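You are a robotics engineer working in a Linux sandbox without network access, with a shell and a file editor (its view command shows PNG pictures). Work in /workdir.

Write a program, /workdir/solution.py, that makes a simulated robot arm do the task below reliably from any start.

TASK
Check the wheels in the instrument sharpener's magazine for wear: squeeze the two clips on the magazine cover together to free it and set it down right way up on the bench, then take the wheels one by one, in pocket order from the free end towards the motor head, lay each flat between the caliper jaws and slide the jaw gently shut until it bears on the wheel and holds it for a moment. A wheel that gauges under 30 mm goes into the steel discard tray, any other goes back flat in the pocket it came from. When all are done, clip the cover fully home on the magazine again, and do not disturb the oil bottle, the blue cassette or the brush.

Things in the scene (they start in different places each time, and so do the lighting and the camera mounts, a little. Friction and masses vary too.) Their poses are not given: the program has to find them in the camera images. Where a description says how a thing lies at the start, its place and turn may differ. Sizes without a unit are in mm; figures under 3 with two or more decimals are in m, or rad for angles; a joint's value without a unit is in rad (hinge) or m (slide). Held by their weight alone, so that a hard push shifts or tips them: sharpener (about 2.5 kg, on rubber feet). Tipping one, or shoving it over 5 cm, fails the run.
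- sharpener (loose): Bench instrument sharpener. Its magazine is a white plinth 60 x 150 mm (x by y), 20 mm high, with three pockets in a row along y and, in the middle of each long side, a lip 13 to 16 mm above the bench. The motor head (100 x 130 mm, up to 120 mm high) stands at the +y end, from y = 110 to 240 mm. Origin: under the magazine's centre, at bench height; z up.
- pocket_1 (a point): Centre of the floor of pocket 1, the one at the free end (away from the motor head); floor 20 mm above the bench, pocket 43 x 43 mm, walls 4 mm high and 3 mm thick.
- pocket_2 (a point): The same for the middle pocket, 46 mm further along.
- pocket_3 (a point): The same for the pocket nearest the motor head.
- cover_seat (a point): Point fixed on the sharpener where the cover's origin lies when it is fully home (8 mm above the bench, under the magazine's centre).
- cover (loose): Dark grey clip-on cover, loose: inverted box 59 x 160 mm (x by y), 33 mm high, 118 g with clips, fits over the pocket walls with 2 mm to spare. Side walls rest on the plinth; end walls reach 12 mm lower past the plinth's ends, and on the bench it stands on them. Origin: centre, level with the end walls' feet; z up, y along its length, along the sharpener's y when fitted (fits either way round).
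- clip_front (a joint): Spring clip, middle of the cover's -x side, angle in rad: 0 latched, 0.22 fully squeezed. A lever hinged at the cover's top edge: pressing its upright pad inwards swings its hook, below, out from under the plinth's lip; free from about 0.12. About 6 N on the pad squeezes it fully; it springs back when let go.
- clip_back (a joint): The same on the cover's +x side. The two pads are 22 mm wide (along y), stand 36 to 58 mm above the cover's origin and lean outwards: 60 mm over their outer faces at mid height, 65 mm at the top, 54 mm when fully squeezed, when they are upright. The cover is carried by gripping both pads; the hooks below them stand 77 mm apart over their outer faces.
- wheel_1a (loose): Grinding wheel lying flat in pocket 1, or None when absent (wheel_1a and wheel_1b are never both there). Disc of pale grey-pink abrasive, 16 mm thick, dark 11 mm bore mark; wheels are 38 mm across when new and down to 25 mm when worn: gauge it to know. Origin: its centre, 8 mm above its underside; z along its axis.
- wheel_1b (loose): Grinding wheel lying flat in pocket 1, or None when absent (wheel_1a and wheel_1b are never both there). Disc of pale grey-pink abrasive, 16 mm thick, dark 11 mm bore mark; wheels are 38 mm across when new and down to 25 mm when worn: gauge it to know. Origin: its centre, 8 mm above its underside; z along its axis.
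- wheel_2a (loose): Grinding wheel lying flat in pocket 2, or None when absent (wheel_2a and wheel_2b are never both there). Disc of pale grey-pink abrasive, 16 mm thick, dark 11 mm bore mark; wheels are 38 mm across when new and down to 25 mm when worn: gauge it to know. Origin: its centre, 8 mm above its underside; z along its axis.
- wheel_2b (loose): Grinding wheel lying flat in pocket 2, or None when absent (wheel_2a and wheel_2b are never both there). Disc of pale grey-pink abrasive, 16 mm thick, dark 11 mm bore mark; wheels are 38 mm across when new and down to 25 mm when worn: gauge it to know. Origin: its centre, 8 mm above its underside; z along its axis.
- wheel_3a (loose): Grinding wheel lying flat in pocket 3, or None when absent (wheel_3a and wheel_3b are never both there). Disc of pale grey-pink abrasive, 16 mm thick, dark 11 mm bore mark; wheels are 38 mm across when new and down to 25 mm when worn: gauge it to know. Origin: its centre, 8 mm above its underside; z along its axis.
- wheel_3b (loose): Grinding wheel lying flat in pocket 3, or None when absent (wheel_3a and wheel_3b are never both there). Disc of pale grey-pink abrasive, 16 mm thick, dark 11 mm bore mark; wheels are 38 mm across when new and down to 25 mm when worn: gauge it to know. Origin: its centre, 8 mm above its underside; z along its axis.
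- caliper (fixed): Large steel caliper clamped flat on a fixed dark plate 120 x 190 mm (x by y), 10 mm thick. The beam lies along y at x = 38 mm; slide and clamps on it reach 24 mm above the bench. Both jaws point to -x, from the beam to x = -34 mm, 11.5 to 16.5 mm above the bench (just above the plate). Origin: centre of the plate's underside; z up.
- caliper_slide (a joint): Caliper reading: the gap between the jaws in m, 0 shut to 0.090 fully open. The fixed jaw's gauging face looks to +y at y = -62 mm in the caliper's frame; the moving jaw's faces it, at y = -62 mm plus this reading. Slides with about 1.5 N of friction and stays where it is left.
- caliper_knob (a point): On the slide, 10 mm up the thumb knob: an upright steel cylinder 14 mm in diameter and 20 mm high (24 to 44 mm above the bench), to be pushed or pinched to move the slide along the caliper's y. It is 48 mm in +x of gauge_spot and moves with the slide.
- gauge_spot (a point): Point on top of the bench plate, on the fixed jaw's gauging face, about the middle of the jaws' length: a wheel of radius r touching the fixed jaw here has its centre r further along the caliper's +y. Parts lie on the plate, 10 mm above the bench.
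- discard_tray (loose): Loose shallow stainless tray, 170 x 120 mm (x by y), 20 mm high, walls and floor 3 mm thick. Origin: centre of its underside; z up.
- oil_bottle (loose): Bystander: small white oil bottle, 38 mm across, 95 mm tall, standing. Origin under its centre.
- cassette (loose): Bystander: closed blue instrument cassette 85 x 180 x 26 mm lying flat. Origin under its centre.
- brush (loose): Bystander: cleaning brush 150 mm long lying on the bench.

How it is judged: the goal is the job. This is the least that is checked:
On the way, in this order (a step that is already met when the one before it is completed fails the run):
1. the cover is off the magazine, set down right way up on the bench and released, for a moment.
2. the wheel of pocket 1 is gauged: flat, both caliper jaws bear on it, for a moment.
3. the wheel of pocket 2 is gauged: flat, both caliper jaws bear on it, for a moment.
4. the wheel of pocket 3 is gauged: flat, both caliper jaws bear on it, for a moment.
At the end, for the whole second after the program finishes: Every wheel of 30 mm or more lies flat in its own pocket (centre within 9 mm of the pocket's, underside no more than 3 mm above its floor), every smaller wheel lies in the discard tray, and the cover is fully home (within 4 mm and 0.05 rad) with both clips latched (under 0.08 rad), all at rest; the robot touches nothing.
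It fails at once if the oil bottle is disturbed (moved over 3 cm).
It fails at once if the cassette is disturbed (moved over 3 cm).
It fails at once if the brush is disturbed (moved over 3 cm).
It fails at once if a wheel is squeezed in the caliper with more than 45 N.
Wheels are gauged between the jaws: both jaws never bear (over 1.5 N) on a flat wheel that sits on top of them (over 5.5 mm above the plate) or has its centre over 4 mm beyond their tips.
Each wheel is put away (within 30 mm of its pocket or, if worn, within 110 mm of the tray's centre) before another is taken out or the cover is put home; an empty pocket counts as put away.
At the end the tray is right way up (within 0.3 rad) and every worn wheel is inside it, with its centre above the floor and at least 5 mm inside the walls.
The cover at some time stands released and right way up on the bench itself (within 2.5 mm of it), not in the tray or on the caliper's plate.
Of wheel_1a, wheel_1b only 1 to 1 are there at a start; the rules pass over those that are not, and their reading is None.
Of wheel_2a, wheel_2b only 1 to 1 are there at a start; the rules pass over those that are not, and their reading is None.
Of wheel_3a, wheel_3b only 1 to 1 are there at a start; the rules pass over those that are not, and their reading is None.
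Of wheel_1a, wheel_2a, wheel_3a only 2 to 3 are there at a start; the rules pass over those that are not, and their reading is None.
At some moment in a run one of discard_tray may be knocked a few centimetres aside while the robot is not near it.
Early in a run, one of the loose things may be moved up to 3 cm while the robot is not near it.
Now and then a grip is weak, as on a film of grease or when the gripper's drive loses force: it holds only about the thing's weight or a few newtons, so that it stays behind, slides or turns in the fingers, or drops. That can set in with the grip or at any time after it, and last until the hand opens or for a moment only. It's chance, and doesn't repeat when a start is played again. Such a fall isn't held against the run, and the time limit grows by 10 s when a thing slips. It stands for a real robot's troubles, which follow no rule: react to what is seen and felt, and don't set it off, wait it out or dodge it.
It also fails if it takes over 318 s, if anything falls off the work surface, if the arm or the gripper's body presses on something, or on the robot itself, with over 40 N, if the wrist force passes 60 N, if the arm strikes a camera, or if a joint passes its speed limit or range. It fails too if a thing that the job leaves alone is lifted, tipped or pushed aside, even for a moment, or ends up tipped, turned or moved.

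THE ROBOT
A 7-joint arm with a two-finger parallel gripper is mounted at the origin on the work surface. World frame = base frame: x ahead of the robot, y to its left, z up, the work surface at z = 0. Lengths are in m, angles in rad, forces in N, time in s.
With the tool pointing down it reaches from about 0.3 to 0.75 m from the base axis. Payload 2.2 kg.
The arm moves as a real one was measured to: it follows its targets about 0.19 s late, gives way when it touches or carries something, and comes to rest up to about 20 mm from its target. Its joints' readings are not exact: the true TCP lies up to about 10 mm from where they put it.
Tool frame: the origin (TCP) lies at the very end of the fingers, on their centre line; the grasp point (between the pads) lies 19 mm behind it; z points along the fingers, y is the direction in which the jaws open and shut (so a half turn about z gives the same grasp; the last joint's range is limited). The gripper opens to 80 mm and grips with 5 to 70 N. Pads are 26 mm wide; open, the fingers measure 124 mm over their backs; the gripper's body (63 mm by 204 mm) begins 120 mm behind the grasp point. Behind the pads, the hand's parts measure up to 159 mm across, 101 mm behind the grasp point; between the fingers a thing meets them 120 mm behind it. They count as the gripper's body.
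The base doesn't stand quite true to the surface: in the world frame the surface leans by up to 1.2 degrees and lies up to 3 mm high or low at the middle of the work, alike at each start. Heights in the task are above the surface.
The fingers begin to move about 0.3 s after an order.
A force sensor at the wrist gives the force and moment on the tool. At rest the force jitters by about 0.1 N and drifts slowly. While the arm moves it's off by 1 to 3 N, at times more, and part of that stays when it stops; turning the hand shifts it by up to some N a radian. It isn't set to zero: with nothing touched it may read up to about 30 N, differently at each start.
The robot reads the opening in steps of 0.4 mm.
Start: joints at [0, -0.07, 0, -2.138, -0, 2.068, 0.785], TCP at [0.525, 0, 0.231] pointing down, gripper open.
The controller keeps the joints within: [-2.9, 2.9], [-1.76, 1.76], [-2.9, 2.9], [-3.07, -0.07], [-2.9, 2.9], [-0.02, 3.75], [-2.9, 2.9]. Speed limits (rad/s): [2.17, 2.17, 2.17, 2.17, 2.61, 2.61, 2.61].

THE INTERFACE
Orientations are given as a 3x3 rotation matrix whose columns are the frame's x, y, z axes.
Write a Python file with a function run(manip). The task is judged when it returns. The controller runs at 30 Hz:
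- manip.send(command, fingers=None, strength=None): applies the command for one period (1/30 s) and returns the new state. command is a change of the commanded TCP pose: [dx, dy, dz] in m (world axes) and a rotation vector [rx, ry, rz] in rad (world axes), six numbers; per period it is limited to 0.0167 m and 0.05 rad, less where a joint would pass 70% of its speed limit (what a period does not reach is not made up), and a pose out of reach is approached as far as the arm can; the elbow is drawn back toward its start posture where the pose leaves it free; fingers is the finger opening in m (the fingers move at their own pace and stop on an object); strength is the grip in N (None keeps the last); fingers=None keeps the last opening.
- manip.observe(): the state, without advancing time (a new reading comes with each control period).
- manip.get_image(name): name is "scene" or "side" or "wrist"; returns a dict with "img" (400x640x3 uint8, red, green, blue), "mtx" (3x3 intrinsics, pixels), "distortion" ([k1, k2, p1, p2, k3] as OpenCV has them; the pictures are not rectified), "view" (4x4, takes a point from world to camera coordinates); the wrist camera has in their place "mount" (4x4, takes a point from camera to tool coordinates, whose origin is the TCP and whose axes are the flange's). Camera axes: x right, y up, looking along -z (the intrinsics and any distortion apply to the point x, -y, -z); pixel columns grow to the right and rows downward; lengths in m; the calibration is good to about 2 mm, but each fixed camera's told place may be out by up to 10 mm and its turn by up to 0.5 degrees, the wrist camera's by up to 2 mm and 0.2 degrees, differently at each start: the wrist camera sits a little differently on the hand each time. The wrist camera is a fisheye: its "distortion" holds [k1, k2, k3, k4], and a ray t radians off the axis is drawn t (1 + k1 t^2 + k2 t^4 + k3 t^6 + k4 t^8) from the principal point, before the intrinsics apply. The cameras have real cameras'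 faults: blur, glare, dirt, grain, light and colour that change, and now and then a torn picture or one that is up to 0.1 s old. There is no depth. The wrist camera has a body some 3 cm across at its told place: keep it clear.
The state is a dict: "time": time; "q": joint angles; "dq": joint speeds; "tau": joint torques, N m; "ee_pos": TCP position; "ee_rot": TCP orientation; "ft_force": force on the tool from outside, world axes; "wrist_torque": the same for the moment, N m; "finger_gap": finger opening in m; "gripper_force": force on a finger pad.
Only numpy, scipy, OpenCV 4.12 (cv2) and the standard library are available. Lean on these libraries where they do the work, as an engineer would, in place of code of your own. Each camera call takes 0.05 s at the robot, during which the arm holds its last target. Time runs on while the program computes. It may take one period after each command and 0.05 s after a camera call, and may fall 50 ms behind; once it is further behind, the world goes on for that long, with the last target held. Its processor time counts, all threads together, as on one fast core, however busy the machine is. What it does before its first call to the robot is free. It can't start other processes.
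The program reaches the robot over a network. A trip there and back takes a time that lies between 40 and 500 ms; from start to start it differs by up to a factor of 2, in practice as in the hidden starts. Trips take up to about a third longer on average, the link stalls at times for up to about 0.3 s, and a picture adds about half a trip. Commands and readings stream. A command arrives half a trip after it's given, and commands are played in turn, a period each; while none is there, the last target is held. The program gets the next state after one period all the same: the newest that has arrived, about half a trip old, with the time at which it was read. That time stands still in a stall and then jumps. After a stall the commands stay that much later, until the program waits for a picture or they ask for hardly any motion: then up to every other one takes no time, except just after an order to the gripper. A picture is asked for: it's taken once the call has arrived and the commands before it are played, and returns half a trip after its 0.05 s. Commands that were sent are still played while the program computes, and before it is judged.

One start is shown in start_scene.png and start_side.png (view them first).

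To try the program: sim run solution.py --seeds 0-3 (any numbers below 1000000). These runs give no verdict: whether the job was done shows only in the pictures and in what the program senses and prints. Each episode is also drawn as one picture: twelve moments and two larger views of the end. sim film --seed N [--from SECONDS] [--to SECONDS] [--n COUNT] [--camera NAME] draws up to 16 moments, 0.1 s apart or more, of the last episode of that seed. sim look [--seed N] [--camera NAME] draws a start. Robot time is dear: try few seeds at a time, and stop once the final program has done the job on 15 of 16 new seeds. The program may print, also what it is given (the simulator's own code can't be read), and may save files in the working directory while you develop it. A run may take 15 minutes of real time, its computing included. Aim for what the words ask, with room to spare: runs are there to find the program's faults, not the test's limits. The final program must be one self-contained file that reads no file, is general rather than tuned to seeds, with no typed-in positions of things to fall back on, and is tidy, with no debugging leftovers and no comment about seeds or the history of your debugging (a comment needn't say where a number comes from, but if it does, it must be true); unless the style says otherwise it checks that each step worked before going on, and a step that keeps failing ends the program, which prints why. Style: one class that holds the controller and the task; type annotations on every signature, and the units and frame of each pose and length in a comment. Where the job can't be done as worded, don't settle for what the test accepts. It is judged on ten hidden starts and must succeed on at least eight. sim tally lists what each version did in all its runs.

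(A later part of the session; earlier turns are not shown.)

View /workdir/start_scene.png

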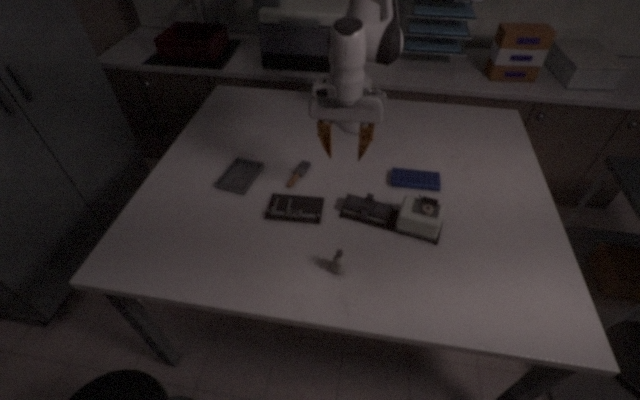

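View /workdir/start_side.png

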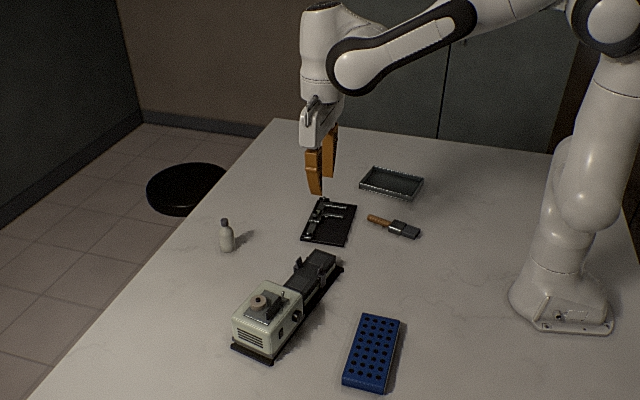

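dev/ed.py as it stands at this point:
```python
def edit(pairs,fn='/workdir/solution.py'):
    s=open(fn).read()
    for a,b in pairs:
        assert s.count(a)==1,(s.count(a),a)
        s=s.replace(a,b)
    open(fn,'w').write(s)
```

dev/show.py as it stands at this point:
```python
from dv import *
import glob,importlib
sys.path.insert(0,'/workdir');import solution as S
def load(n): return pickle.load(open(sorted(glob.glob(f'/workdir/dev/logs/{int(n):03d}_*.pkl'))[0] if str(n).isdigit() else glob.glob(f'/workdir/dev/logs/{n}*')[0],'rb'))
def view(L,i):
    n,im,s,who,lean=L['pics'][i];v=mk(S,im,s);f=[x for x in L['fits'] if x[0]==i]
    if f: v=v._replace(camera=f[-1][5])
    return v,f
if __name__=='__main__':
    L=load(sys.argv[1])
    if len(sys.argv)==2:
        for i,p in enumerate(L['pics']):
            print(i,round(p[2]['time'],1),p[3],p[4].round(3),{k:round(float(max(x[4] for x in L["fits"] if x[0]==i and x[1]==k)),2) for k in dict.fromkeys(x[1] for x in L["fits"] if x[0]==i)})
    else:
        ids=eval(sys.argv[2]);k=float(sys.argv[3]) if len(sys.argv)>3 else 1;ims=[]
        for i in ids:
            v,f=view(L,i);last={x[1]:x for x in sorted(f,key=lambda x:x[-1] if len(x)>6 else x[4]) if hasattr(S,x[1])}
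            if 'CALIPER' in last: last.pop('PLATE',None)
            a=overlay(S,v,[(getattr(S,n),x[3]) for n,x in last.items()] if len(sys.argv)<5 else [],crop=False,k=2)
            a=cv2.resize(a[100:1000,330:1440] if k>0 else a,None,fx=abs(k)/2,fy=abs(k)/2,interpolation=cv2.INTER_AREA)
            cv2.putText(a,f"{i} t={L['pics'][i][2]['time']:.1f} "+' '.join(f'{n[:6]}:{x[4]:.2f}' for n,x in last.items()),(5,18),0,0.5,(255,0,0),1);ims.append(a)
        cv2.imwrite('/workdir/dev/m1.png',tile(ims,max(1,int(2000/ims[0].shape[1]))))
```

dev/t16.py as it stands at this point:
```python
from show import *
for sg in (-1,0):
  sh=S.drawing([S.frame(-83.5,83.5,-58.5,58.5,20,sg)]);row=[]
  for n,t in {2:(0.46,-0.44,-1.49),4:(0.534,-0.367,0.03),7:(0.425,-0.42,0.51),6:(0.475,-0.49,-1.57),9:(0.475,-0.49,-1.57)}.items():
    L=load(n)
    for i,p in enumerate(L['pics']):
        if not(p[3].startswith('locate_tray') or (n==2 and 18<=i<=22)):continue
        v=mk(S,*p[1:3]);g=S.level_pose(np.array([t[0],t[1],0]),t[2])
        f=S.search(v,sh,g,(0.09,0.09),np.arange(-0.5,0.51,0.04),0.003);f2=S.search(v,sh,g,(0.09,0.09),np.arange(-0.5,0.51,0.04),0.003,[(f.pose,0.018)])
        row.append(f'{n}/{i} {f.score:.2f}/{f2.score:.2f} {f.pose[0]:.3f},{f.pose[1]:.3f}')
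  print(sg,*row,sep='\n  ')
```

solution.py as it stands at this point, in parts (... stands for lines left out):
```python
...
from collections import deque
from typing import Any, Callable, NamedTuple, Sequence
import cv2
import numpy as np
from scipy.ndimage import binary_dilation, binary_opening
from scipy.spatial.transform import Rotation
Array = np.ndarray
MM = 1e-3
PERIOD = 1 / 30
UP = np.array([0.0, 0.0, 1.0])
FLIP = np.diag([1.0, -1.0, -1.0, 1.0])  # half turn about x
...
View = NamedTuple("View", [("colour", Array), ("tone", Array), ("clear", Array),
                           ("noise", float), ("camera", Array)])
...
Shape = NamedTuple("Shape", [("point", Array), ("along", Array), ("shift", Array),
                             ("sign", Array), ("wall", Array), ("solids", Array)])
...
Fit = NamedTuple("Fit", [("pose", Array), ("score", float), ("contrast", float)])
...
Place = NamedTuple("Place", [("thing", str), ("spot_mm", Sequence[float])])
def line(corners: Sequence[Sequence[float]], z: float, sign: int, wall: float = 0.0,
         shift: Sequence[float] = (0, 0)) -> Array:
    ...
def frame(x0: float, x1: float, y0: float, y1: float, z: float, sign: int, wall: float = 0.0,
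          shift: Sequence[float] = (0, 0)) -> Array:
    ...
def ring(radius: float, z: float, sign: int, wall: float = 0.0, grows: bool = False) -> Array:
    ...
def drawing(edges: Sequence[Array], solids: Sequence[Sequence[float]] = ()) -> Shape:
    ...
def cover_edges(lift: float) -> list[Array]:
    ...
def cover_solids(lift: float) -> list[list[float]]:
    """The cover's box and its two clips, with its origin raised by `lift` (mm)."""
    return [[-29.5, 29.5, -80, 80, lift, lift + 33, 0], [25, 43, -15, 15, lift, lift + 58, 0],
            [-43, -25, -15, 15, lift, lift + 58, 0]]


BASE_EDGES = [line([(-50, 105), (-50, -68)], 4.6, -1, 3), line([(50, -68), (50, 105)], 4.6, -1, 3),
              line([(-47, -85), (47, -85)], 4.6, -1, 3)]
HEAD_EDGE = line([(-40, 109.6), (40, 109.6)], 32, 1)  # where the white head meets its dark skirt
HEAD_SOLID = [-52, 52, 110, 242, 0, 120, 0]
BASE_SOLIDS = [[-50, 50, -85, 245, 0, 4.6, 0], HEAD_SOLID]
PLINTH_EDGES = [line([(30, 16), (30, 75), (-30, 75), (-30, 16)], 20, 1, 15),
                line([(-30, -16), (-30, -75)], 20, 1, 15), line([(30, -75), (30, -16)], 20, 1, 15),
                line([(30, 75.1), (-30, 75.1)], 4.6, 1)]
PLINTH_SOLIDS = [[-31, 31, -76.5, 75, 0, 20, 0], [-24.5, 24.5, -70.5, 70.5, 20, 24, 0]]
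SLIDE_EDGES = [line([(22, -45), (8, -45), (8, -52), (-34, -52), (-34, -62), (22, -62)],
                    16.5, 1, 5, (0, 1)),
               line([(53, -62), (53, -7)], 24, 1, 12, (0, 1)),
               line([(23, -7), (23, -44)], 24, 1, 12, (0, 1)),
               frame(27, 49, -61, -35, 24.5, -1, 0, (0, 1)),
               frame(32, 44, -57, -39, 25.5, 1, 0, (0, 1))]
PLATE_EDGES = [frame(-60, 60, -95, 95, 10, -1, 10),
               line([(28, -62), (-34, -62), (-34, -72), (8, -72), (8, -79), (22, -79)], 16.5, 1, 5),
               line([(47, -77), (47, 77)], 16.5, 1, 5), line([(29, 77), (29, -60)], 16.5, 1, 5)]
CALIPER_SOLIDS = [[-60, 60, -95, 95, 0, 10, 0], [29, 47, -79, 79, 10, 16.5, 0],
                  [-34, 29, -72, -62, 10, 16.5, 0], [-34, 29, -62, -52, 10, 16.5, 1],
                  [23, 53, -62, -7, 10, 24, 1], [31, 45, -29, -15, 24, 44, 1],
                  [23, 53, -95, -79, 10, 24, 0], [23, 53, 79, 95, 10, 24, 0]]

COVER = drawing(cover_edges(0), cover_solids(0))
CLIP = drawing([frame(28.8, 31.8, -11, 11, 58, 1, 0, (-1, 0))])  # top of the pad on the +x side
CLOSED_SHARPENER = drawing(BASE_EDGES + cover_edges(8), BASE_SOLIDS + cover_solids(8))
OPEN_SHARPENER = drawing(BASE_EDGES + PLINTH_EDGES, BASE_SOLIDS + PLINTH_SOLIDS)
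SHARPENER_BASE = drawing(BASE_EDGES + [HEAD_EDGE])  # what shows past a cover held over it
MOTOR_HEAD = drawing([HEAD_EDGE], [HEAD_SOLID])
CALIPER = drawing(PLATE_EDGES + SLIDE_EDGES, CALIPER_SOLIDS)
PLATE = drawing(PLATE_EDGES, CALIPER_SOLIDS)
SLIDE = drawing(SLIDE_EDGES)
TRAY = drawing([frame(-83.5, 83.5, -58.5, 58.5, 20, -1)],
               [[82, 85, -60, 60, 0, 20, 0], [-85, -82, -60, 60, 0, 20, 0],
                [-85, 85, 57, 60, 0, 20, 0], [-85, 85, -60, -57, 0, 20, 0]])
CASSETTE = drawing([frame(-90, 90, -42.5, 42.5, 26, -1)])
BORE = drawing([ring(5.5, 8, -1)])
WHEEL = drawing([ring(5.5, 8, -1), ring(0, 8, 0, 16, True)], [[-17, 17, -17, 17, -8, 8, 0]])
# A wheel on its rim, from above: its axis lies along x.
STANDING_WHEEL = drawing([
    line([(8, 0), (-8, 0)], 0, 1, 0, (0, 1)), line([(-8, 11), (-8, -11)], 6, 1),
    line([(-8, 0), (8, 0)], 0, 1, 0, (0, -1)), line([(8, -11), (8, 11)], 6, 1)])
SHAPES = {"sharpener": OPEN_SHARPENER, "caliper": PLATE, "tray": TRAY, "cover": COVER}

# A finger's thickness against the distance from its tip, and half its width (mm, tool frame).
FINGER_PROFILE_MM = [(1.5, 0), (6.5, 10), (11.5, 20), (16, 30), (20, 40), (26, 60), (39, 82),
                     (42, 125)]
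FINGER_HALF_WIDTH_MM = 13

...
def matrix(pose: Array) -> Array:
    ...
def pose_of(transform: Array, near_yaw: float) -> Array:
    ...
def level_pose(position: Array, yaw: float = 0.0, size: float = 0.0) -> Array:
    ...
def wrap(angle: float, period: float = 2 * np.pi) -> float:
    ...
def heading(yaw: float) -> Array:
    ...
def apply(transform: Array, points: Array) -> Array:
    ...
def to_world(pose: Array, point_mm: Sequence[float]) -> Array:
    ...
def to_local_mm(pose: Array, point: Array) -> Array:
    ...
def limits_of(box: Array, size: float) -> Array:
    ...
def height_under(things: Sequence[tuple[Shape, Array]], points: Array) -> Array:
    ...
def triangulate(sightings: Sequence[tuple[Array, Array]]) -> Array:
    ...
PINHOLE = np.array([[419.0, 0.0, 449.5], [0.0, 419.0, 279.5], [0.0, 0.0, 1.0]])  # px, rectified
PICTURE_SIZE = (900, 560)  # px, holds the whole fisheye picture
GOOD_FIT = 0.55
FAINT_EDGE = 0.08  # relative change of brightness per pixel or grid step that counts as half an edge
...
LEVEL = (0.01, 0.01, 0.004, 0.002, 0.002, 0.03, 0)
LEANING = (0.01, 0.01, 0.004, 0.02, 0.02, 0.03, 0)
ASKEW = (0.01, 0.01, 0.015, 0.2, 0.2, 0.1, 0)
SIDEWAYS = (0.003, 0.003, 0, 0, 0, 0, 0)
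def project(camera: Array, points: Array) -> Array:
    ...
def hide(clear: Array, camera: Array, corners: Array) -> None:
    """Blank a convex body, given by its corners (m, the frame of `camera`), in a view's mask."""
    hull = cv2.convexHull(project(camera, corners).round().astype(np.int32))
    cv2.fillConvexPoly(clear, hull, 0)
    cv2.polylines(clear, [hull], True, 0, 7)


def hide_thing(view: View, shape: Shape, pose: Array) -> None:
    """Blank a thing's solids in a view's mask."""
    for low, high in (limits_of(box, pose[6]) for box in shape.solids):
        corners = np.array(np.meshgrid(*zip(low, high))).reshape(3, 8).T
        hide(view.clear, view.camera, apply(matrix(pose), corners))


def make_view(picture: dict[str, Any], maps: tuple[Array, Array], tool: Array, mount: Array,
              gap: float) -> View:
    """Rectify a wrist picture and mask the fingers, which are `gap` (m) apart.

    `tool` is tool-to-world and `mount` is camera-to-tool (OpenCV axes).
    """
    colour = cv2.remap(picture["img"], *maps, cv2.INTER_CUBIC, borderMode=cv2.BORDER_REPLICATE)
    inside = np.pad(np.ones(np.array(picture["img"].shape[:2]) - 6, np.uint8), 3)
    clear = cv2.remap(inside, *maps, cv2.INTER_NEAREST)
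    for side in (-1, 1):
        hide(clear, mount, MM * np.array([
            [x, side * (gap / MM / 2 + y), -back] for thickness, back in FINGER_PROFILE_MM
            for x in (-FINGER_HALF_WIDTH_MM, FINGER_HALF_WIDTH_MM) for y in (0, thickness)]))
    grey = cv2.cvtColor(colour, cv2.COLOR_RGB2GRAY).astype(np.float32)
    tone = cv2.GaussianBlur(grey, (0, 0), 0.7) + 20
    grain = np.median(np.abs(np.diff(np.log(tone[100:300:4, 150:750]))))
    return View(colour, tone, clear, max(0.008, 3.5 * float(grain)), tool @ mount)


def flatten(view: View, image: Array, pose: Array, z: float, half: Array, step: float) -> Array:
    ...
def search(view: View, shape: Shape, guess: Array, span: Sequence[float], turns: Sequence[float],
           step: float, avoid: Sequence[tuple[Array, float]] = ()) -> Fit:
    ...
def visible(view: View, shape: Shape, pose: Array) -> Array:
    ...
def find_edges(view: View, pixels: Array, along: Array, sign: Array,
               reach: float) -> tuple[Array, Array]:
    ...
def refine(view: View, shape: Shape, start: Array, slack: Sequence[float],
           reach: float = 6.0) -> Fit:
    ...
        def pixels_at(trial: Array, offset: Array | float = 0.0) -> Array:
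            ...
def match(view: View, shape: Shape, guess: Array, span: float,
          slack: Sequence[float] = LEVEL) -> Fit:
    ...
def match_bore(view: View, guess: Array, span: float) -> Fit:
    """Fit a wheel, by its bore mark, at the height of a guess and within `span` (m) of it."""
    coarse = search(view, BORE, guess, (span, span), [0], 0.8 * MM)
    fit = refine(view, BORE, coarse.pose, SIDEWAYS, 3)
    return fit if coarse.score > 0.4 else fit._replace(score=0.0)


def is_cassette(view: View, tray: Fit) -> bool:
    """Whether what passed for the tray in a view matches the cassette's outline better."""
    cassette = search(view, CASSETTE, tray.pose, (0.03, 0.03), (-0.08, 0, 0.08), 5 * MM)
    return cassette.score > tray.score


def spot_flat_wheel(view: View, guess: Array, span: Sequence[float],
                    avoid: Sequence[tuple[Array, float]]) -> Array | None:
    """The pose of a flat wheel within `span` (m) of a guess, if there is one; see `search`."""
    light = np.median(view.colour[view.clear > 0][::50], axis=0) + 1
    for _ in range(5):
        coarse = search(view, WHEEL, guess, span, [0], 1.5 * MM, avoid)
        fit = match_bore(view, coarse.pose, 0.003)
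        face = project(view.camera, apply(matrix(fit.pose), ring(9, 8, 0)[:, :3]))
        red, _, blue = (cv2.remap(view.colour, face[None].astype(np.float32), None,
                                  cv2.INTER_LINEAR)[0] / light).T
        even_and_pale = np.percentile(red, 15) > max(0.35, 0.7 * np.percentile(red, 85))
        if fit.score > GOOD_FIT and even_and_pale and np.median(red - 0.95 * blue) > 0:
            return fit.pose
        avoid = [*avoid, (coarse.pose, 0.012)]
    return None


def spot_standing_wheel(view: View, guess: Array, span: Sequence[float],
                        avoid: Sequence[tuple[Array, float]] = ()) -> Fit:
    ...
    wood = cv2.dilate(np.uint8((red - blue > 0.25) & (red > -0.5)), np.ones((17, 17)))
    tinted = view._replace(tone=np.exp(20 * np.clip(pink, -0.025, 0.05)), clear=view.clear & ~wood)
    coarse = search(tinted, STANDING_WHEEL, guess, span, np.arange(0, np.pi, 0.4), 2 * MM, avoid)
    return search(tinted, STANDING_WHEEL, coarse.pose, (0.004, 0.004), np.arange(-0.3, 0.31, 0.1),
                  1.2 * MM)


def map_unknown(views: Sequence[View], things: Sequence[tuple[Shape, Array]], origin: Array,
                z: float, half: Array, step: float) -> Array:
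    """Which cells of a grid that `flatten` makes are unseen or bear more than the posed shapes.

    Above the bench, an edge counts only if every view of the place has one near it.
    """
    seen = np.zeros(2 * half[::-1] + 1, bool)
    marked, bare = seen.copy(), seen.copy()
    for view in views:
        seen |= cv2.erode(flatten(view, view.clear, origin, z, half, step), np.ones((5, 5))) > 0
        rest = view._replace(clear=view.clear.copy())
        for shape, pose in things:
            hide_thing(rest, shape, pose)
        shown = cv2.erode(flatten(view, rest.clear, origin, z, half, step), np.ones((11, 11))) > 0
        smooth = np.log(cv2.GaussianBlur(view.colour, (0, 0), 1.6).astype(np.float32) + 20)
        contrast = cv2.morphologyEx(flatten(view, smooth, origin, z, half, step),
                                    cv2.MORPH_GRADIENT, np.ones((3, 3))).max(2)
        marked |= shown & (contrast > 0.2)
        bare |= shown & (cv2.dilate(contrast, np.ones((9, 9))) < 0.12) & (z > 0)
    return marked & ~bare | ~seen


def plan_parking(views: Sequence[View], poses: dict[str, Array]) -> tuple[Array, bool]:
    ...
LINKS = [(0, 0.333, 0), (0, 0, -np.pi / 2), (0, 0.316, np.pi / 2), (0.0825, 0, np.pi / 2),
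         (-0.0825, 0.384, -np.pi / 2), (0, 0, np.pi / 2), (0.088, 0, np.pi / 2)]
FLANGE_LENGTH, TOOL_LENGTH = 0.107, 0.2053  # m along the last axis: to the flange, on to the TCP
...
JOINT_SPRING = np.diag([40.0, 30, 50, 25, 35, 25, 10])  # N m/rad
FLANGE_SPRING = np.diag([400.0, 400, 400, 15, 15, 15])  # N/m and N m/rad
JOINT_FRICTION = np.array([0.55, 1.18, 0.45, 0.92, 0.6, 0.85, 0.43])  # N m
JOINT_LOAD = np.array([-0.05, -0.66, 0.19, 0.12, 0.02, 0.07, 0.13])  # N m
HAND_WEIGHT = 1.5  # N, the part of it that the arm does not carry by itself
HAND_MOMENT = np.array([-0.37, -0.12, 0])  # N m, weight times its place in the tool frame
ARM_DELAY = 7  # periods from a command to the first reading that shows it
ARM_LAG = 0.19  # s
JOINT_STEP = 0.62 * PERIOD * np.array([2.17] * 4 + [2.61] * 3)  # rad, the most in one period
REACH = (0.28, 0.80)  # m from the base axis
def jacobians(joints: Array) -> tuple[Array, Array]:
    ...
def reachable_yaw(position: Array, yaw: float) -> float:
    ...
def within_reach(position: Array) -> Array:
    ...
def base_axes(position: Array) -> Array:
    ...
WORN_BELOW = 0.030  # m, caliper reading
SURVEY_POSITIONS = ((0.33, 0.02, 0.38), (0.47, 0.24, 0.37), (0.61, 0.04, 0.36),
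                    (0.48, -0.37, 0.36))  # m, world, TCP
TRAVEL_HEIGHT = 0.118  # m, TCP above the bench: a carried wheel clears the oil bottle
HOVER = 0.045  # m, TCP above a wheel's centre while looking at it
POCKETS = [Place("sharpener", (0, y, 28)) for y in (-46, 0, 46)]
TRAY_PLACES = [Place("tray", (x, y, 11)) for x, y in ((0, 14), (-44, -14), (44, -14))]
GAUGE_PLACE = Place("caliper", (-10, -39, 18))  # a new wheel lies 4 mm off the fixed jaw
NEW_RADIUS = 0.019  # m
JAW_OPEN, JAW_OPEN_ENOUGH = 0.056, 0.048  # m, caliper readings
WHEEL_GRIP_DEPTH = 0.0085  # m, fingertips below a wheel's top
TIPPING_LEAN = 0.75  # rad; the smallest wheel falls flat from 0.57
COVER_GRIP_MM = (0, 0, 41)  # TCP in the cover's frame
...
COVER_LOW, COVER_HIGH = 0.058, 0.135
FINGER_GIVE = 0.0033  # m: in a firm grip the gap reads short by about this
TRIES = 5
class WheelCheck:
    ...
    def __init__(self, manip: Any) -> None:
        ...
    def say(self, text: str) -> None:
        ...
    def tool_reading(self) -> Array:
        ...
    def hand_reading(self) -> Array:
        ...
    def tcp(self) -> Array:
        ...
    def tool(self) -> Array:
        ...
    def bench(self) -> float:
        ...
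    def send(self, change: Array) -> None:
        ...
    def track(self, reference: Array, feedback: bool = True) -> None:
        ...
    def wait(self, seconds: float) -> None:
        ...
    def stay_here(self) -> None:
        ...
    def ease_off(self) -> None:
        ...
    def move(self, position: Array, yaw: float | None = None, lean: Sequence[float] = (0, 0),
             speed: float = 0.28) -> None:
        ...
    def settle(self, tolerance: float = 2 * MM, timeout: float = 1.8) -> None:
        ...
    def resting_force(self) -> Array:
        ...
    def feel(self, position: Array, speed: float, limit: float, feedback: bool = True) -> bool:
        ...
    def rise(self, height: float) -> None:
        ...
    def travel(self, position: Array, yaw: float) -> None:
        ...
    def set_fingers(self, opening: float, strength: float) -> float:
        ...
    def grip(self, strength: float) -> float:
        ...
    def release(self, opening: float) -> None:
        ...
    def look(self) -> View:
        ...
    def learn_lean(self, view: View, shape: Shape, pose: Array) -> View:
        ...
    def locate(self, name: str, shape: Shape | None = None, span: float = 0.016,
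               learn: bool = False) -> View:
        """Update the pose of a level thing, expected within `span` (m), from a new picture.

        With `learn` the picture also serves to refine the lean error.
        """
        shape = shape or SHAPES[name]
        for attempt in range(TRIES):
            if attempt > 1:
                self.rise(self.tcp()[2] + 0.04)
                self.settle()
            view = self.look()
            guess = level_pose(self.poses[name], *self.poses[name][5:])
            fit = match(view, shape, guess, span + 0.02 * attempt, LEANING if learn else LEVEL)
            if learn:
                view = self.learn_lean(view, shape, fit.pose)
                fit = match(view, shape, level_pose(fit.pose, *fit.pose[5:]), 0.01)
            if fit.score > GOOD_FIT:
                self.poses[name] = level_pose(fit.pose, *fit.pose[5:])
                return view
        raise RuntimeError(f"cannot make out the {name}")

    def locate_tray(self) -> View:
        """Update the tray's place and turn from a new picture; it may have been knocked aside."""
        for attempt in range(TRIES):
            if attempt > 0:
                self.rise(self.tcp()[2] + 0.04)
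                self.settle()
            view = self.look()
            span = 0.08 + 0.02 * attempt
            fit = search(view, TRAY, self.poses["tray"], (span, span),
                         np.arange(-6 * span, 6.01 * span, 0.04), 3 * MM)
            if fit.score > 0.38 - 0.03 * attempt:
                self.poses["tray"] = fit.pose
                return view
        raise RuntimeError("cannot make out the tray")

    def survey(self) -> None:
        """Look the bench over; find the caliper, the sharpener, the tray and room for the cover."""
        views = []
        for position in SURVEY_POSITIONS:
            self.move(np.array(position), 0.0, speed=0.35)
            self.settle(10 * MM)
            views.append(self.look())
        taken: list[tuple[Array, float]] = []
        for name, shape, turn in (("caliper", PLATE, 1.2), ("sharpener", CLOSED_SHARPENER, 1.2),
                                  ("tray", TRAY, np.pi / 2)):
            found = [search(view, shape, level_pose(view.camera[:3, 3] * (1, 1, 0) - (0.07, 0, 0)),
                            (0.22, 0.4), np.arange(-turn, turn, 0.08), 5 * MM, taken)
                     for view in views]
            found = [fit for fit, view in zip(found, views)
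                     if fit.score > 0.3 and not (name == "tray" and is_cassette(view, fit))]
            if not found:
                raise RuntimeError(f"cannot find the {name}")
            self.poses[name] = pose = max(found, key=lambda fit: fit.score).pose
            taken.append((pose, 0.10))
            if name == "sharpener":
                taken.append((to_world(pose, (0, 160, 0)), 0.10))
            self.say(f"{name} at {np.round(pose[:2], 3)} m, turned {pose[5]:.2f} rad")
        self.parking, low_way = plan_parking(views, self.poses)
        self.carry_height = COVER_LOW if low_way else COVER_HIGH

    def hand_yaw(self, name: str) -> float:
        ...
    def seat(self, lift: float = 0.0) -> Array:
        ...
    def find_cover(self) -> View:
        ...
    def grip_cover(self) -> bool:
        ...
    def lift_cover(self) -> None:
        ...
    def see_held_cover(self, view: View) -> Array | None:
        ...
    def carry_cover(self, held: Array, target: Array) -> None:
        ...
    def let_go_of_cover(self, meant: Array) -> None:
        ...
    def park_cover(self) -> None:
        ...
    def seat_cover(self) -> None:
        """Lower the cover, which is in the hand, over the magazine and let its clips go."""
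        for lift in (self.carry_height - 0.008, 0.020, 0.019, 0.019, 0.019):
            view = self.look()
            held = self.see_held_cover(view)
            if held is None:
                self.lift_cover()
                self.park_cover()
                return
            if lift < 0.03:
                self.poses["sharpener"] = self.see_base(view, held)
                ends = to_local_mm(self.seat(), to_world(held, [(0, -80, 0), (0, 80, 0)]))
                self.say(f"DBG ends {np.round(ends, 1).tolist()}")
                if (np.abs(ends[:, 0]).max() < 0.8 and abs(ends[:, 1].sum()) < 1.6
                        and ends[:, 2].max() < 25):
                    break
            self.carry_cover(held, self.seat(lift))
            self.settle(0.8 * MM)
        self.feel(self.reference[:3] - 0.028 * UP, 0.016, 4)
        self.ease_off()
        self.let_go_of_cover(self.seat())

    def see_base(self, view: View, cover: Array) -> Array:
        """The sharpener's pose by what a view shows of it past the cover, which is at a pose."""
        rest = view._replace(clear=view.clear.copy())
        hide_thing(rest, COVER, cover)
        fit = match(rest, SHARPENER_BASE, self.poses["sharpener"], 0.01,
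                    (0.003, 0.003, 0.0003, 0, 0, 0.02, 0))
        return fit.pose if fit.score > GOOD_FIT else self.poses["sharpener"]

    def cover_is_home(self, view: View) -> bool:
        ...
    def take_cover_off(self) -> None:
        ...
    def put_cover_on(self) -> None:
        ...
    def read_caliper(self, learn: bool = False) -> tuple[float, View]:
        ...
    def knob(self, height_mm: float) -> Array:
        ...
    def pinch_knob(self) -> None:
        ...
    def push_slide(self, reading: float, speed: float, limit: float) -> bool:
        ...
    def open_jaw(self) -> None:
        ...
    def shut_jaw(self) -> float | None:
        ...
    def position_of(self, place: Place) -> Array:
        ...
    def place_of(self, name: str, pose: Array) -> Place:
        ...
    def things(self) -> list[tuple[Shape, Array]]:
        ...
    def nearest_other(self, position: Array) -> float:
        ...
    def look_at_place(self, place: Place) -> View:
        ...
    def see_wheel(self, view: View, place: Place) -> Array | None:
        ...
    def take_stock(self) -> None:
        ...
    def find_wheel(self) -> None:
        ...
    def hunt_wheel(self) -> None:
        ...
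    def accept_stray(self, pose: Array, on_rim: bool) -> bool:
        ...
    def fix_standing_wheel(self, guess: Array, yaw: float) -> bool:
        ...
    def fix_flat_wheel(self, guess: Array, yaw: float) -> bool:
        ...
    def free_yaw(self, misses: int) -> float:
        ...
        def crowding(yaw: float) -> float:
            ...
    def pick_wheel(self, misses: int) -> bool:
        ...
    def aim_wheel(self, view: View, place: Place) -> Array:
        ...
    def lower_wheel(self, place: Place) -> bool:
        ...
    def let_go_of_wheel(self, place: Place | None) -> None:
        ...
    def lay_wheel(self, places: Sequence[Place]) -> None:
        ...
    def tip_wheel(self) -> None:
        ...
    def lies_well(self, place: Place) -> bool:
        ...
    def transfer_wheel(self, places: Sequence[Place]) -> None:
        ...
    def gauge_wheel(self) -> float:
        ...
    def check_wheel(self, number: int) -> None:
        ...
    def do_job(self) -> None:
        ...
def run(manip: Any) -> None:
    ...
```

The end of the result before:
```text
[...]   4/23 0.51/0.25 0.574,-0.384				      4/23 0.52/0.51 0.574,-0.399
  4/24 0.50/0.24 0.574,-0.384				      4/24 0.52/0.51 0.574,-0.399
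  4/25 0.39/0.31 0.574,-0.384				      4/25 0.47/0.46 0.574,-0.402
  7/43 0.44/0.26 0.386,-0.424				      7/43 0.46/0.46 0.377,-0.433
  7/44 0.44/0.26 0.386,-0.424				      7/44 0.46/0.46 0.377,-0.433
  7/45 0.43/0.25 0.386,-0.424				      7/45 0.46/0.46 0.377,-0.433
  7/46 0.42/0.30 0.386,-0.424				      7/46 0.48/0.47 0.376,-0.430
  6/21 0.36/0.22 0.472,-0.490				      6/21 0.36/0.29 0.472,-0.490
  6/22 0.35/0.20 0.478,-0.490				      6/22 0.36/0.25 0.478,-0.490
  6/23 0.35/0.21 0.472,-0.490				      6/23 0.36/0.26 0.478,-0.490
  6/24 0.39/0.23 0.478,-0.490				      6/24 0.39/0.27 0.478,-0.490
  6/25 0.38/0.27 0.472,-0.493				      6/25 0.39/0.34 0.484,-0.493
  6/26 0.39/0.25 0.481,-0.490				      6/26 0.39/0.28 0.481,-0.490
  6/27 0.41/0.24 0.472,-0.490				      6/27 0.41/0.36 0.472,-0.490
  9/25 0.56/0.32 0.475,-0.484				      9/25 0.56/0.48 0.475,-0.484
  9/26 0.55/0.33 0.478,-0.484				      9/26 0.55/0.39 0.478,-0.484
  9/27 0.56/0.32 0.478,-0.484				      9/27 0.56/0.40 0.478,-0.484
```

```bash
cd /workdir/dev; python3 - <<'E'
from ed import edit
s=open('/workdir/solution.py').read()
def between(a,b): i=s.index(a);return s[i:s.index(b,i)]
edit([
('''TRAY = drawing([frame(-83.5, 83.5, -58.5, 58.5, 20, -1)],
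''','''# The steel tray is mostly darker than the bench, but not where it mirrors a lamp.
TRAY = drawing([frame(-83.5, 83.5, -58.5, 58.5, 20, sign) for sign in (-1, 0)],
'''),
('CASSETTE = drawing([frame(-90, 90, -42.5, 42.5, 26, -1)])','CASSETTE = drawing([frame(-90, 90, -42.5, 42.5, 26, -1)], [[-90, 90, -42.5, 42.5, 0, 26, 0]])'),
('''"tray": TRAY, "cover": COVER}''','''"tray": TRAY, "cover": COVER,
          "cassette": CASSETTE}'''),
(between('def is_cassette(','def spot_flat_wheel'),''),
(between('def hide_thing(','def make_view('),'''def without(view: View, things: Sequence[tuple[Shape, Array]]) -> View:
    """A view with the solids of some posed shapes blanked in its mask."""
    clear = view.clear.copy()
    for shape, pose in things:
        for low, high in (limits_of(box, pose[6]) for box in shape.solids):
            corners = np.array(np.meshgrid(*zip(low, high))).reshape(3, 8).T
            hide(clear, view.camera, apply(matrix(pose), corners))
    return view._replace(clear=clear)


'''),
(between('def map_unknown(','\n\n# ------'),'''def map_edges(views: Sequence[View], origin: Array, z: float, half: Array, step: float) -> Array:
    """Which cells of a grid that `flatten` makes have a strong edge in some view.

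    Above the bench, an edge counts only if every view of the place has one near it.
    """
    marked, bare = np.zeros((2, *(2 * half[::-1] + 1)), bool)
    for view in views:
        shown = cv2.erode(flatten(view, view.clear, origin, z, half, step), np.ones((11, 11))) > 0
        smooth = np.log(cv2.GaussianBlur(view.colour, (0, 0), 1.6).astype(np.float32) + 20)
        contrast = cv2.morphologyEx(flatten(view, smooth, origin, z, half, step),
                                    cv2.MORPH_GRADIENT, np.ones((3, 3))).max(2)
        marked |= shown & (contrast > 0.2)
        bare |= shown & (cv2.dilate(contrast, np.ones((9, 9))) < 0.12) & (z > 0)
    return marked & ~bare


def room_for_cover(blocked: Array, clips: float, step: float) -> Array:
    """Distance (m) from the cover to the nearest blocked cell, with its centre on each cell.

    The cells are `step` (m) apart; the clips are taken to measure `clips` (m) across.
    """
    room = cv2.distanceTransform(np.uint8(~blocked), cv2.DIST_L2, 5) * step
    box, middle = (cv2.erode(room, np.ones((round(y / step) | 1, round(x / step) | 1)))
                   for x, y in ((0.06, 0.16), (clips, 0.034)))
    return np.minimum(box, middle)


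def plan_parking(views: Sequence[View], things: Sequence[tuple[Shape, Array]],
                 origin: Array) -> tuple[Array, bool]:
    """A pose for the cover on bare bench, and whether only low things lie on the way there.

    `things` are the known ones, and `origin` is the sharpener's pose.
    """
    step, half = 4 * MM, np.array([125, 125])
    cells = np.dstack(np.meshgrid(*(np.arange(-n, n + 1) for n in half)))
    places = apply(matrix(origin), np.pad(cells * step, ((0, 0), (0, 0), (0, 1))))
    heights = height_under(things, places.reshape(-1, 3)).reshape(places.shape[:2])
    known = np.isfinite(heights)
    unseen = sum(flatten(view, view.clear, origin, 0, half, step) for view in views) == 0
    rest = [without(view, things) for view in views]
    # The white bottle may show by its cap alone.
    caps = map_edges(rest, origin, 0.088, half, step) & ~binary_dilation(known, iterations=6)
    tall = binary_dilation(binary_opening(caps, np.ones((2, 2))) | unseen, iterations=3)
    tall_room = room_for_cover(tall | (heights > 0.08), 0.13, step)  # with the open fingers
    room = room_for_cover(known | map_edges(rest, origin, 0, half, step), 0.084, step)
    room = np.minimum(room, tall_room)
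    way = (np.linspace(0.1, 1, 10).reshape(-1, 1, 1, 1) * cells).round().astype(int) + half
    low_way = tall_room[way[..., 1], way[..., 0]].min(0) > 0.01
    radius, distance = np.linalg.norm(places[..., :2], axis=2), np.linalg.norm(cells, axis=2) * step
    merit = np.minimum(room, 0.04) + 0.02 * low_way - 0.05 * distance
    merit[(room < 0.012) | (radius < 0.33) | (radius > 0.72) | (distance > 0.42)] = -np.inf
    best = np.unravel_index(np.argmax(merit), merit.shape)
    if np.isinf(merit[best]):
        raise RuntimeError("there is no room on the bench for the cover")
    return level_pose(places[best], origin[5]), bool(low_way[best])
'''),
(between('        taken: list[tuple','        self.carry_height = COVER_LOW if'),'''        things: list[tuple[Shape, Array]] = []
        for name, shape, turn in (("caliper", PLATE, 1.2), ("sharpener", CLOSED_SHARPENER, 1.2),
                                  ("cassette", CASSETTE, np.pi / 2), ("tray", TRAY, np.pi / 2)):
            fit = max((search(without(view, things), shape,
                              level_pose(view.camera[:3, 3] * (1, 1, 0) - (0.07, 0, 0)),
                              (0.22, 0.4), np.arange(-turn, turn, 0.08), 5 * MM) for view in views),
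                      key=lambda candidate: candidate.score)
            if fit.score < 0.38:
                raise RuntimeError(f"cannot find the {name}")
            self.poses[name] = fit.pose
            things.append((shape, fit.pose))
            self.say(f"{name} at {np.round(fit.pose[:2], 3)} m, turned {fit.pose[5]:.2f} rad")
        self.parking, low_way = plan_parking(views, things, self.poses["sharpener"])
'''),
('"""Look the bench over; find the caliper, the sharpener, the tray and room for the cover."""','"""Look the bench over from above; find the things on it and room for the cover."""'),
('''            fit = search(view, TRAY, self.poses["tray"], (span, span),
                         np.arange(-6 * span, 6.01 * span, 0.04), 3 * MM)
''','''            rest = without(view, [thing for thing in self.things() if thing[0] is not TRAY])
            fit = search(rest, TRAY, self.poses["tray"], (span, span),
                         np.arange(-6 * span, 6.01 * span, 0.04), 3 * MM)
'''),
('''        rest = view._replace(clear=view.clear.copy())
        hide_thing(rest, COVER, cover)
        fit = match(rest, SHARPENER_BASE, self.poses["sharpener"], 0.01,
''','''        fit = match(without(view, [(COVER, cover)]), SHARPENER_BASE, self.poses["sharpener"], 0.003,
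'''),
('''            view = self.look()
            hide_thing(view, MOTOR_HEAD, self.poses["sharpener"])
''','''            view = without(self.look(), [(MOTOR_HEAD, self.poses["sharpener"])])
'''),
('''            if lift < 0.03:
                self.poses["sharpener"]''','''            if np.linalg.norm(held[:3] - self.seat()[:3]) < 0.03:
                self.poses["sharpener"]'''),
('''                if (np.abs(ends[:, 0]).max() < 0.8 and abs(ends[:, 1].sum()) < 1.6
                        and ends[:, 2].max() < 25):
''','''                if np.abs(ends[:, 0]).max() < 0.8 and abs(ends[:, 1].sum()) < 1.6:
'''),
('0.020, 0.019, 0.019, 0.019)','0.020, 0.019, 0.019, 0.019, 0.019)'),
])
E
cat > t8.py <<'E'
from show import *
import time
ims=[]
for n in sys.argv[1:]:
    L=load(n);ids=[i for i,p in enumerate(L['pics']) if p[3].startswith('survey')]
    ids=[i for i in ids if i+1 not in ids or np.linalg.norm(L['pics'][i][2]['ee_pos']-L['pics'][i+1][2]['ee_pos'])>0.05]
    views=[mk(S,*L['pics'][i][1:3]) for i in ids];things=[];t=time.process_time();print(n,end=' ')
    for name,shape,turn in (("caliper",S.PLATE,1.2),("sharpener",S.CLOSED_SHARPENER,1.2),("cassette",S.CASSETTE,np.pi/2),("tray",S.TRAY,np.pi/2)):
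        f=max((S.search(S.without(v,things),shape,S.level_pose(v.camera[:3,3]*(1,1,0)-(0.07,0,0)),(0.22,0.4),np.arange(-turn,turn,0.08),0.005) for v in views),key=lambda f:f.score)
        print(name[:4],f.pose[[0,1,5]].round(2),round(f.score,2),end=' ');things.append((shape,f.pose))
    o=things[1][1]
    try: pk,low=S.plan_parking(views,things,o)
    except RuntimeError: pk,low=o,False
    print(low,S.to_local_mm(o,pk).round(),round(time.process_time()-t,2))
    h=np.array([125,125]);u,u2=[S.map_edges([S.without(v,things) for v in views],o,z,h,0.004) for z in (0,0.088)]
    a=np.zeros((251,251,3),np.uint8)
    for v in views[::-1]:
        c=S.flatten(v,v.clear,o,0,h,0.004)>0;f=S.flatten(v,v.colour[...,::-1].copy(),o,0,h,0.004).astype(float);a[c]=np.clip(f*200/np.median(f[c]),0,255)[c]
    a[u]=a[u]*0.6+(0,0,100);a[u2]=a[u2]*0.6+(100,0,0);x,y,_=S.to_local_mm(o,pk)/4+125;cv2.rectangle(a,(int(x-7.5),int(y-20)),(int(x+7.5),int(y+20)),(0,160,0) if low else (255,0,0),1)
    ims.append(cv2.resize(a[::-1],None,fx=1.95,fy=1.95,interpolation=cv2.INTER_NEAREST))
cv2.imwrite('m1.png',tile(ims,min(4,len(ims))))
E
python3 t8.py 2 3 7 6 5 8 11 12; sed -i 's/for sg in (-1,0):/for sg in (0,):/; s/sh=S.drawing.*;row/sh=S.TRAY;row/' t16.py; python3 t16.py | xargs
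```

View /workdir/dev/m1.png

```text
2 cali [ 0.52 -0.16  0.08] 0.67 shar [0.63 0.21 0.08] 0.61 cass [0.35 0.29 1.55] 0.56 tray [ 0.43 -0.46 -1.49] 0.5 True [-128.   -0.    0.] 0.88
3 cali [ 0.45 -0.06  0.16] 0.69 shar [ 0.62  0.03 -0.16] 0.61 cass [0.35 0.26 1.31] 0.62 tray [ 0.53 -0.36  0.03] 0.53 True [ 100. -196.    0.] 0.84
7 cali [ 0.51 -0.07  0.08] 0.69 shar [0.64 0.13 0.  ] 0.66 cass [0.35 0.25 1.55] 0.7 tray [ 0.42 -0.42  0.51] 0.56 True [ -60. -404.    0.] 0.85
6 cali [ 0.58 -0.05  0.  ] 0.71 shar [ 0.6   0.21 -0.16] 0.66 cass [0.38 0.26 1.23] 0.7 tray [ 0.47 -0.49 -1.57] 0.63 True [-124. -120.    0.] 0.8
5 cali [ 0.67 -0.17 -0.16] 0.69 shar [ 0.63  0.09 -0.08] 0.65 cass [ 0.4   0.26 -1.25] 0.64 tray [ 0.4  -0.33  0.75] 0.54 True [-128.  -28.    0.] 0.81
8 cali [ 0.47 -0.06  0.16] 0.69 shar [ 0.64  0.05 -0.08] 0.63 cass [ 0.4   0.28 -1.49] 0.71 tray [ 0.59 -0.28 -1.17] 0.56 True [-364.   88.    0.] 0.79
11 cali [ 0.48 -0.06  0.16] 0.69 shar [ 0.64  0.05 -0.08] 0.54 cass [ 0.4   0.28 -1.49] 0.73 tray [ 0.59 -0.25 -1.17] 0.58 True [-364.   88.    0.] 1.04
12 cali [ 0.58 -0.19 -0.16] 0.66 shar [0.59 0.06 0.16] 0.67 cass [ 0.34  0.27 -1.25] 0.74 tray [ 0.47 -0.42 -0.85] 0.48 True [-128.    0.    0.] 1.06
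0 2/18 0.52/0.35 0.410,-0.489 2/19 0.52/0.34 0.410,-0.489 2/20 0.53/0.37 0.410,-0.489 2/21 0.59/0.37 0.407,-0.492 2/22 0.48/0.33 0.407,-0.489 4/23 0.51/0.36 0.574,-0.384 4/24 0.51/0.35 0.574,-0.384 4/25 0.39/0.39 0.577,-0.402 7/43 0.44/0.31 0.386,-0.424 7/44 0.44/0.31 0.386,-0.424 7/45 0.43/0.30 0.386,-0.424 7/46 0.44/0.34 0.386,-0.424 6/21 0.36/0.26 0.472,-0.490 6/22 0.36/0.22 0.478,-0.490 6/23 0.35/0.25 0.472,-0.490 6/24 0.39/0.24 0.478,-0.490 6/25 0.38/0.27 0.472,-0.493 6/26 0.39/0.25 0.481,-0.490 6/27 0.41/0.29 0.472,-0.490 9/25 0.56/0.35 0.475,-0.484 9/26 0.55/0.34 0.478,-0.484 9/27 0.56/0.35 0.478,-0.484
```

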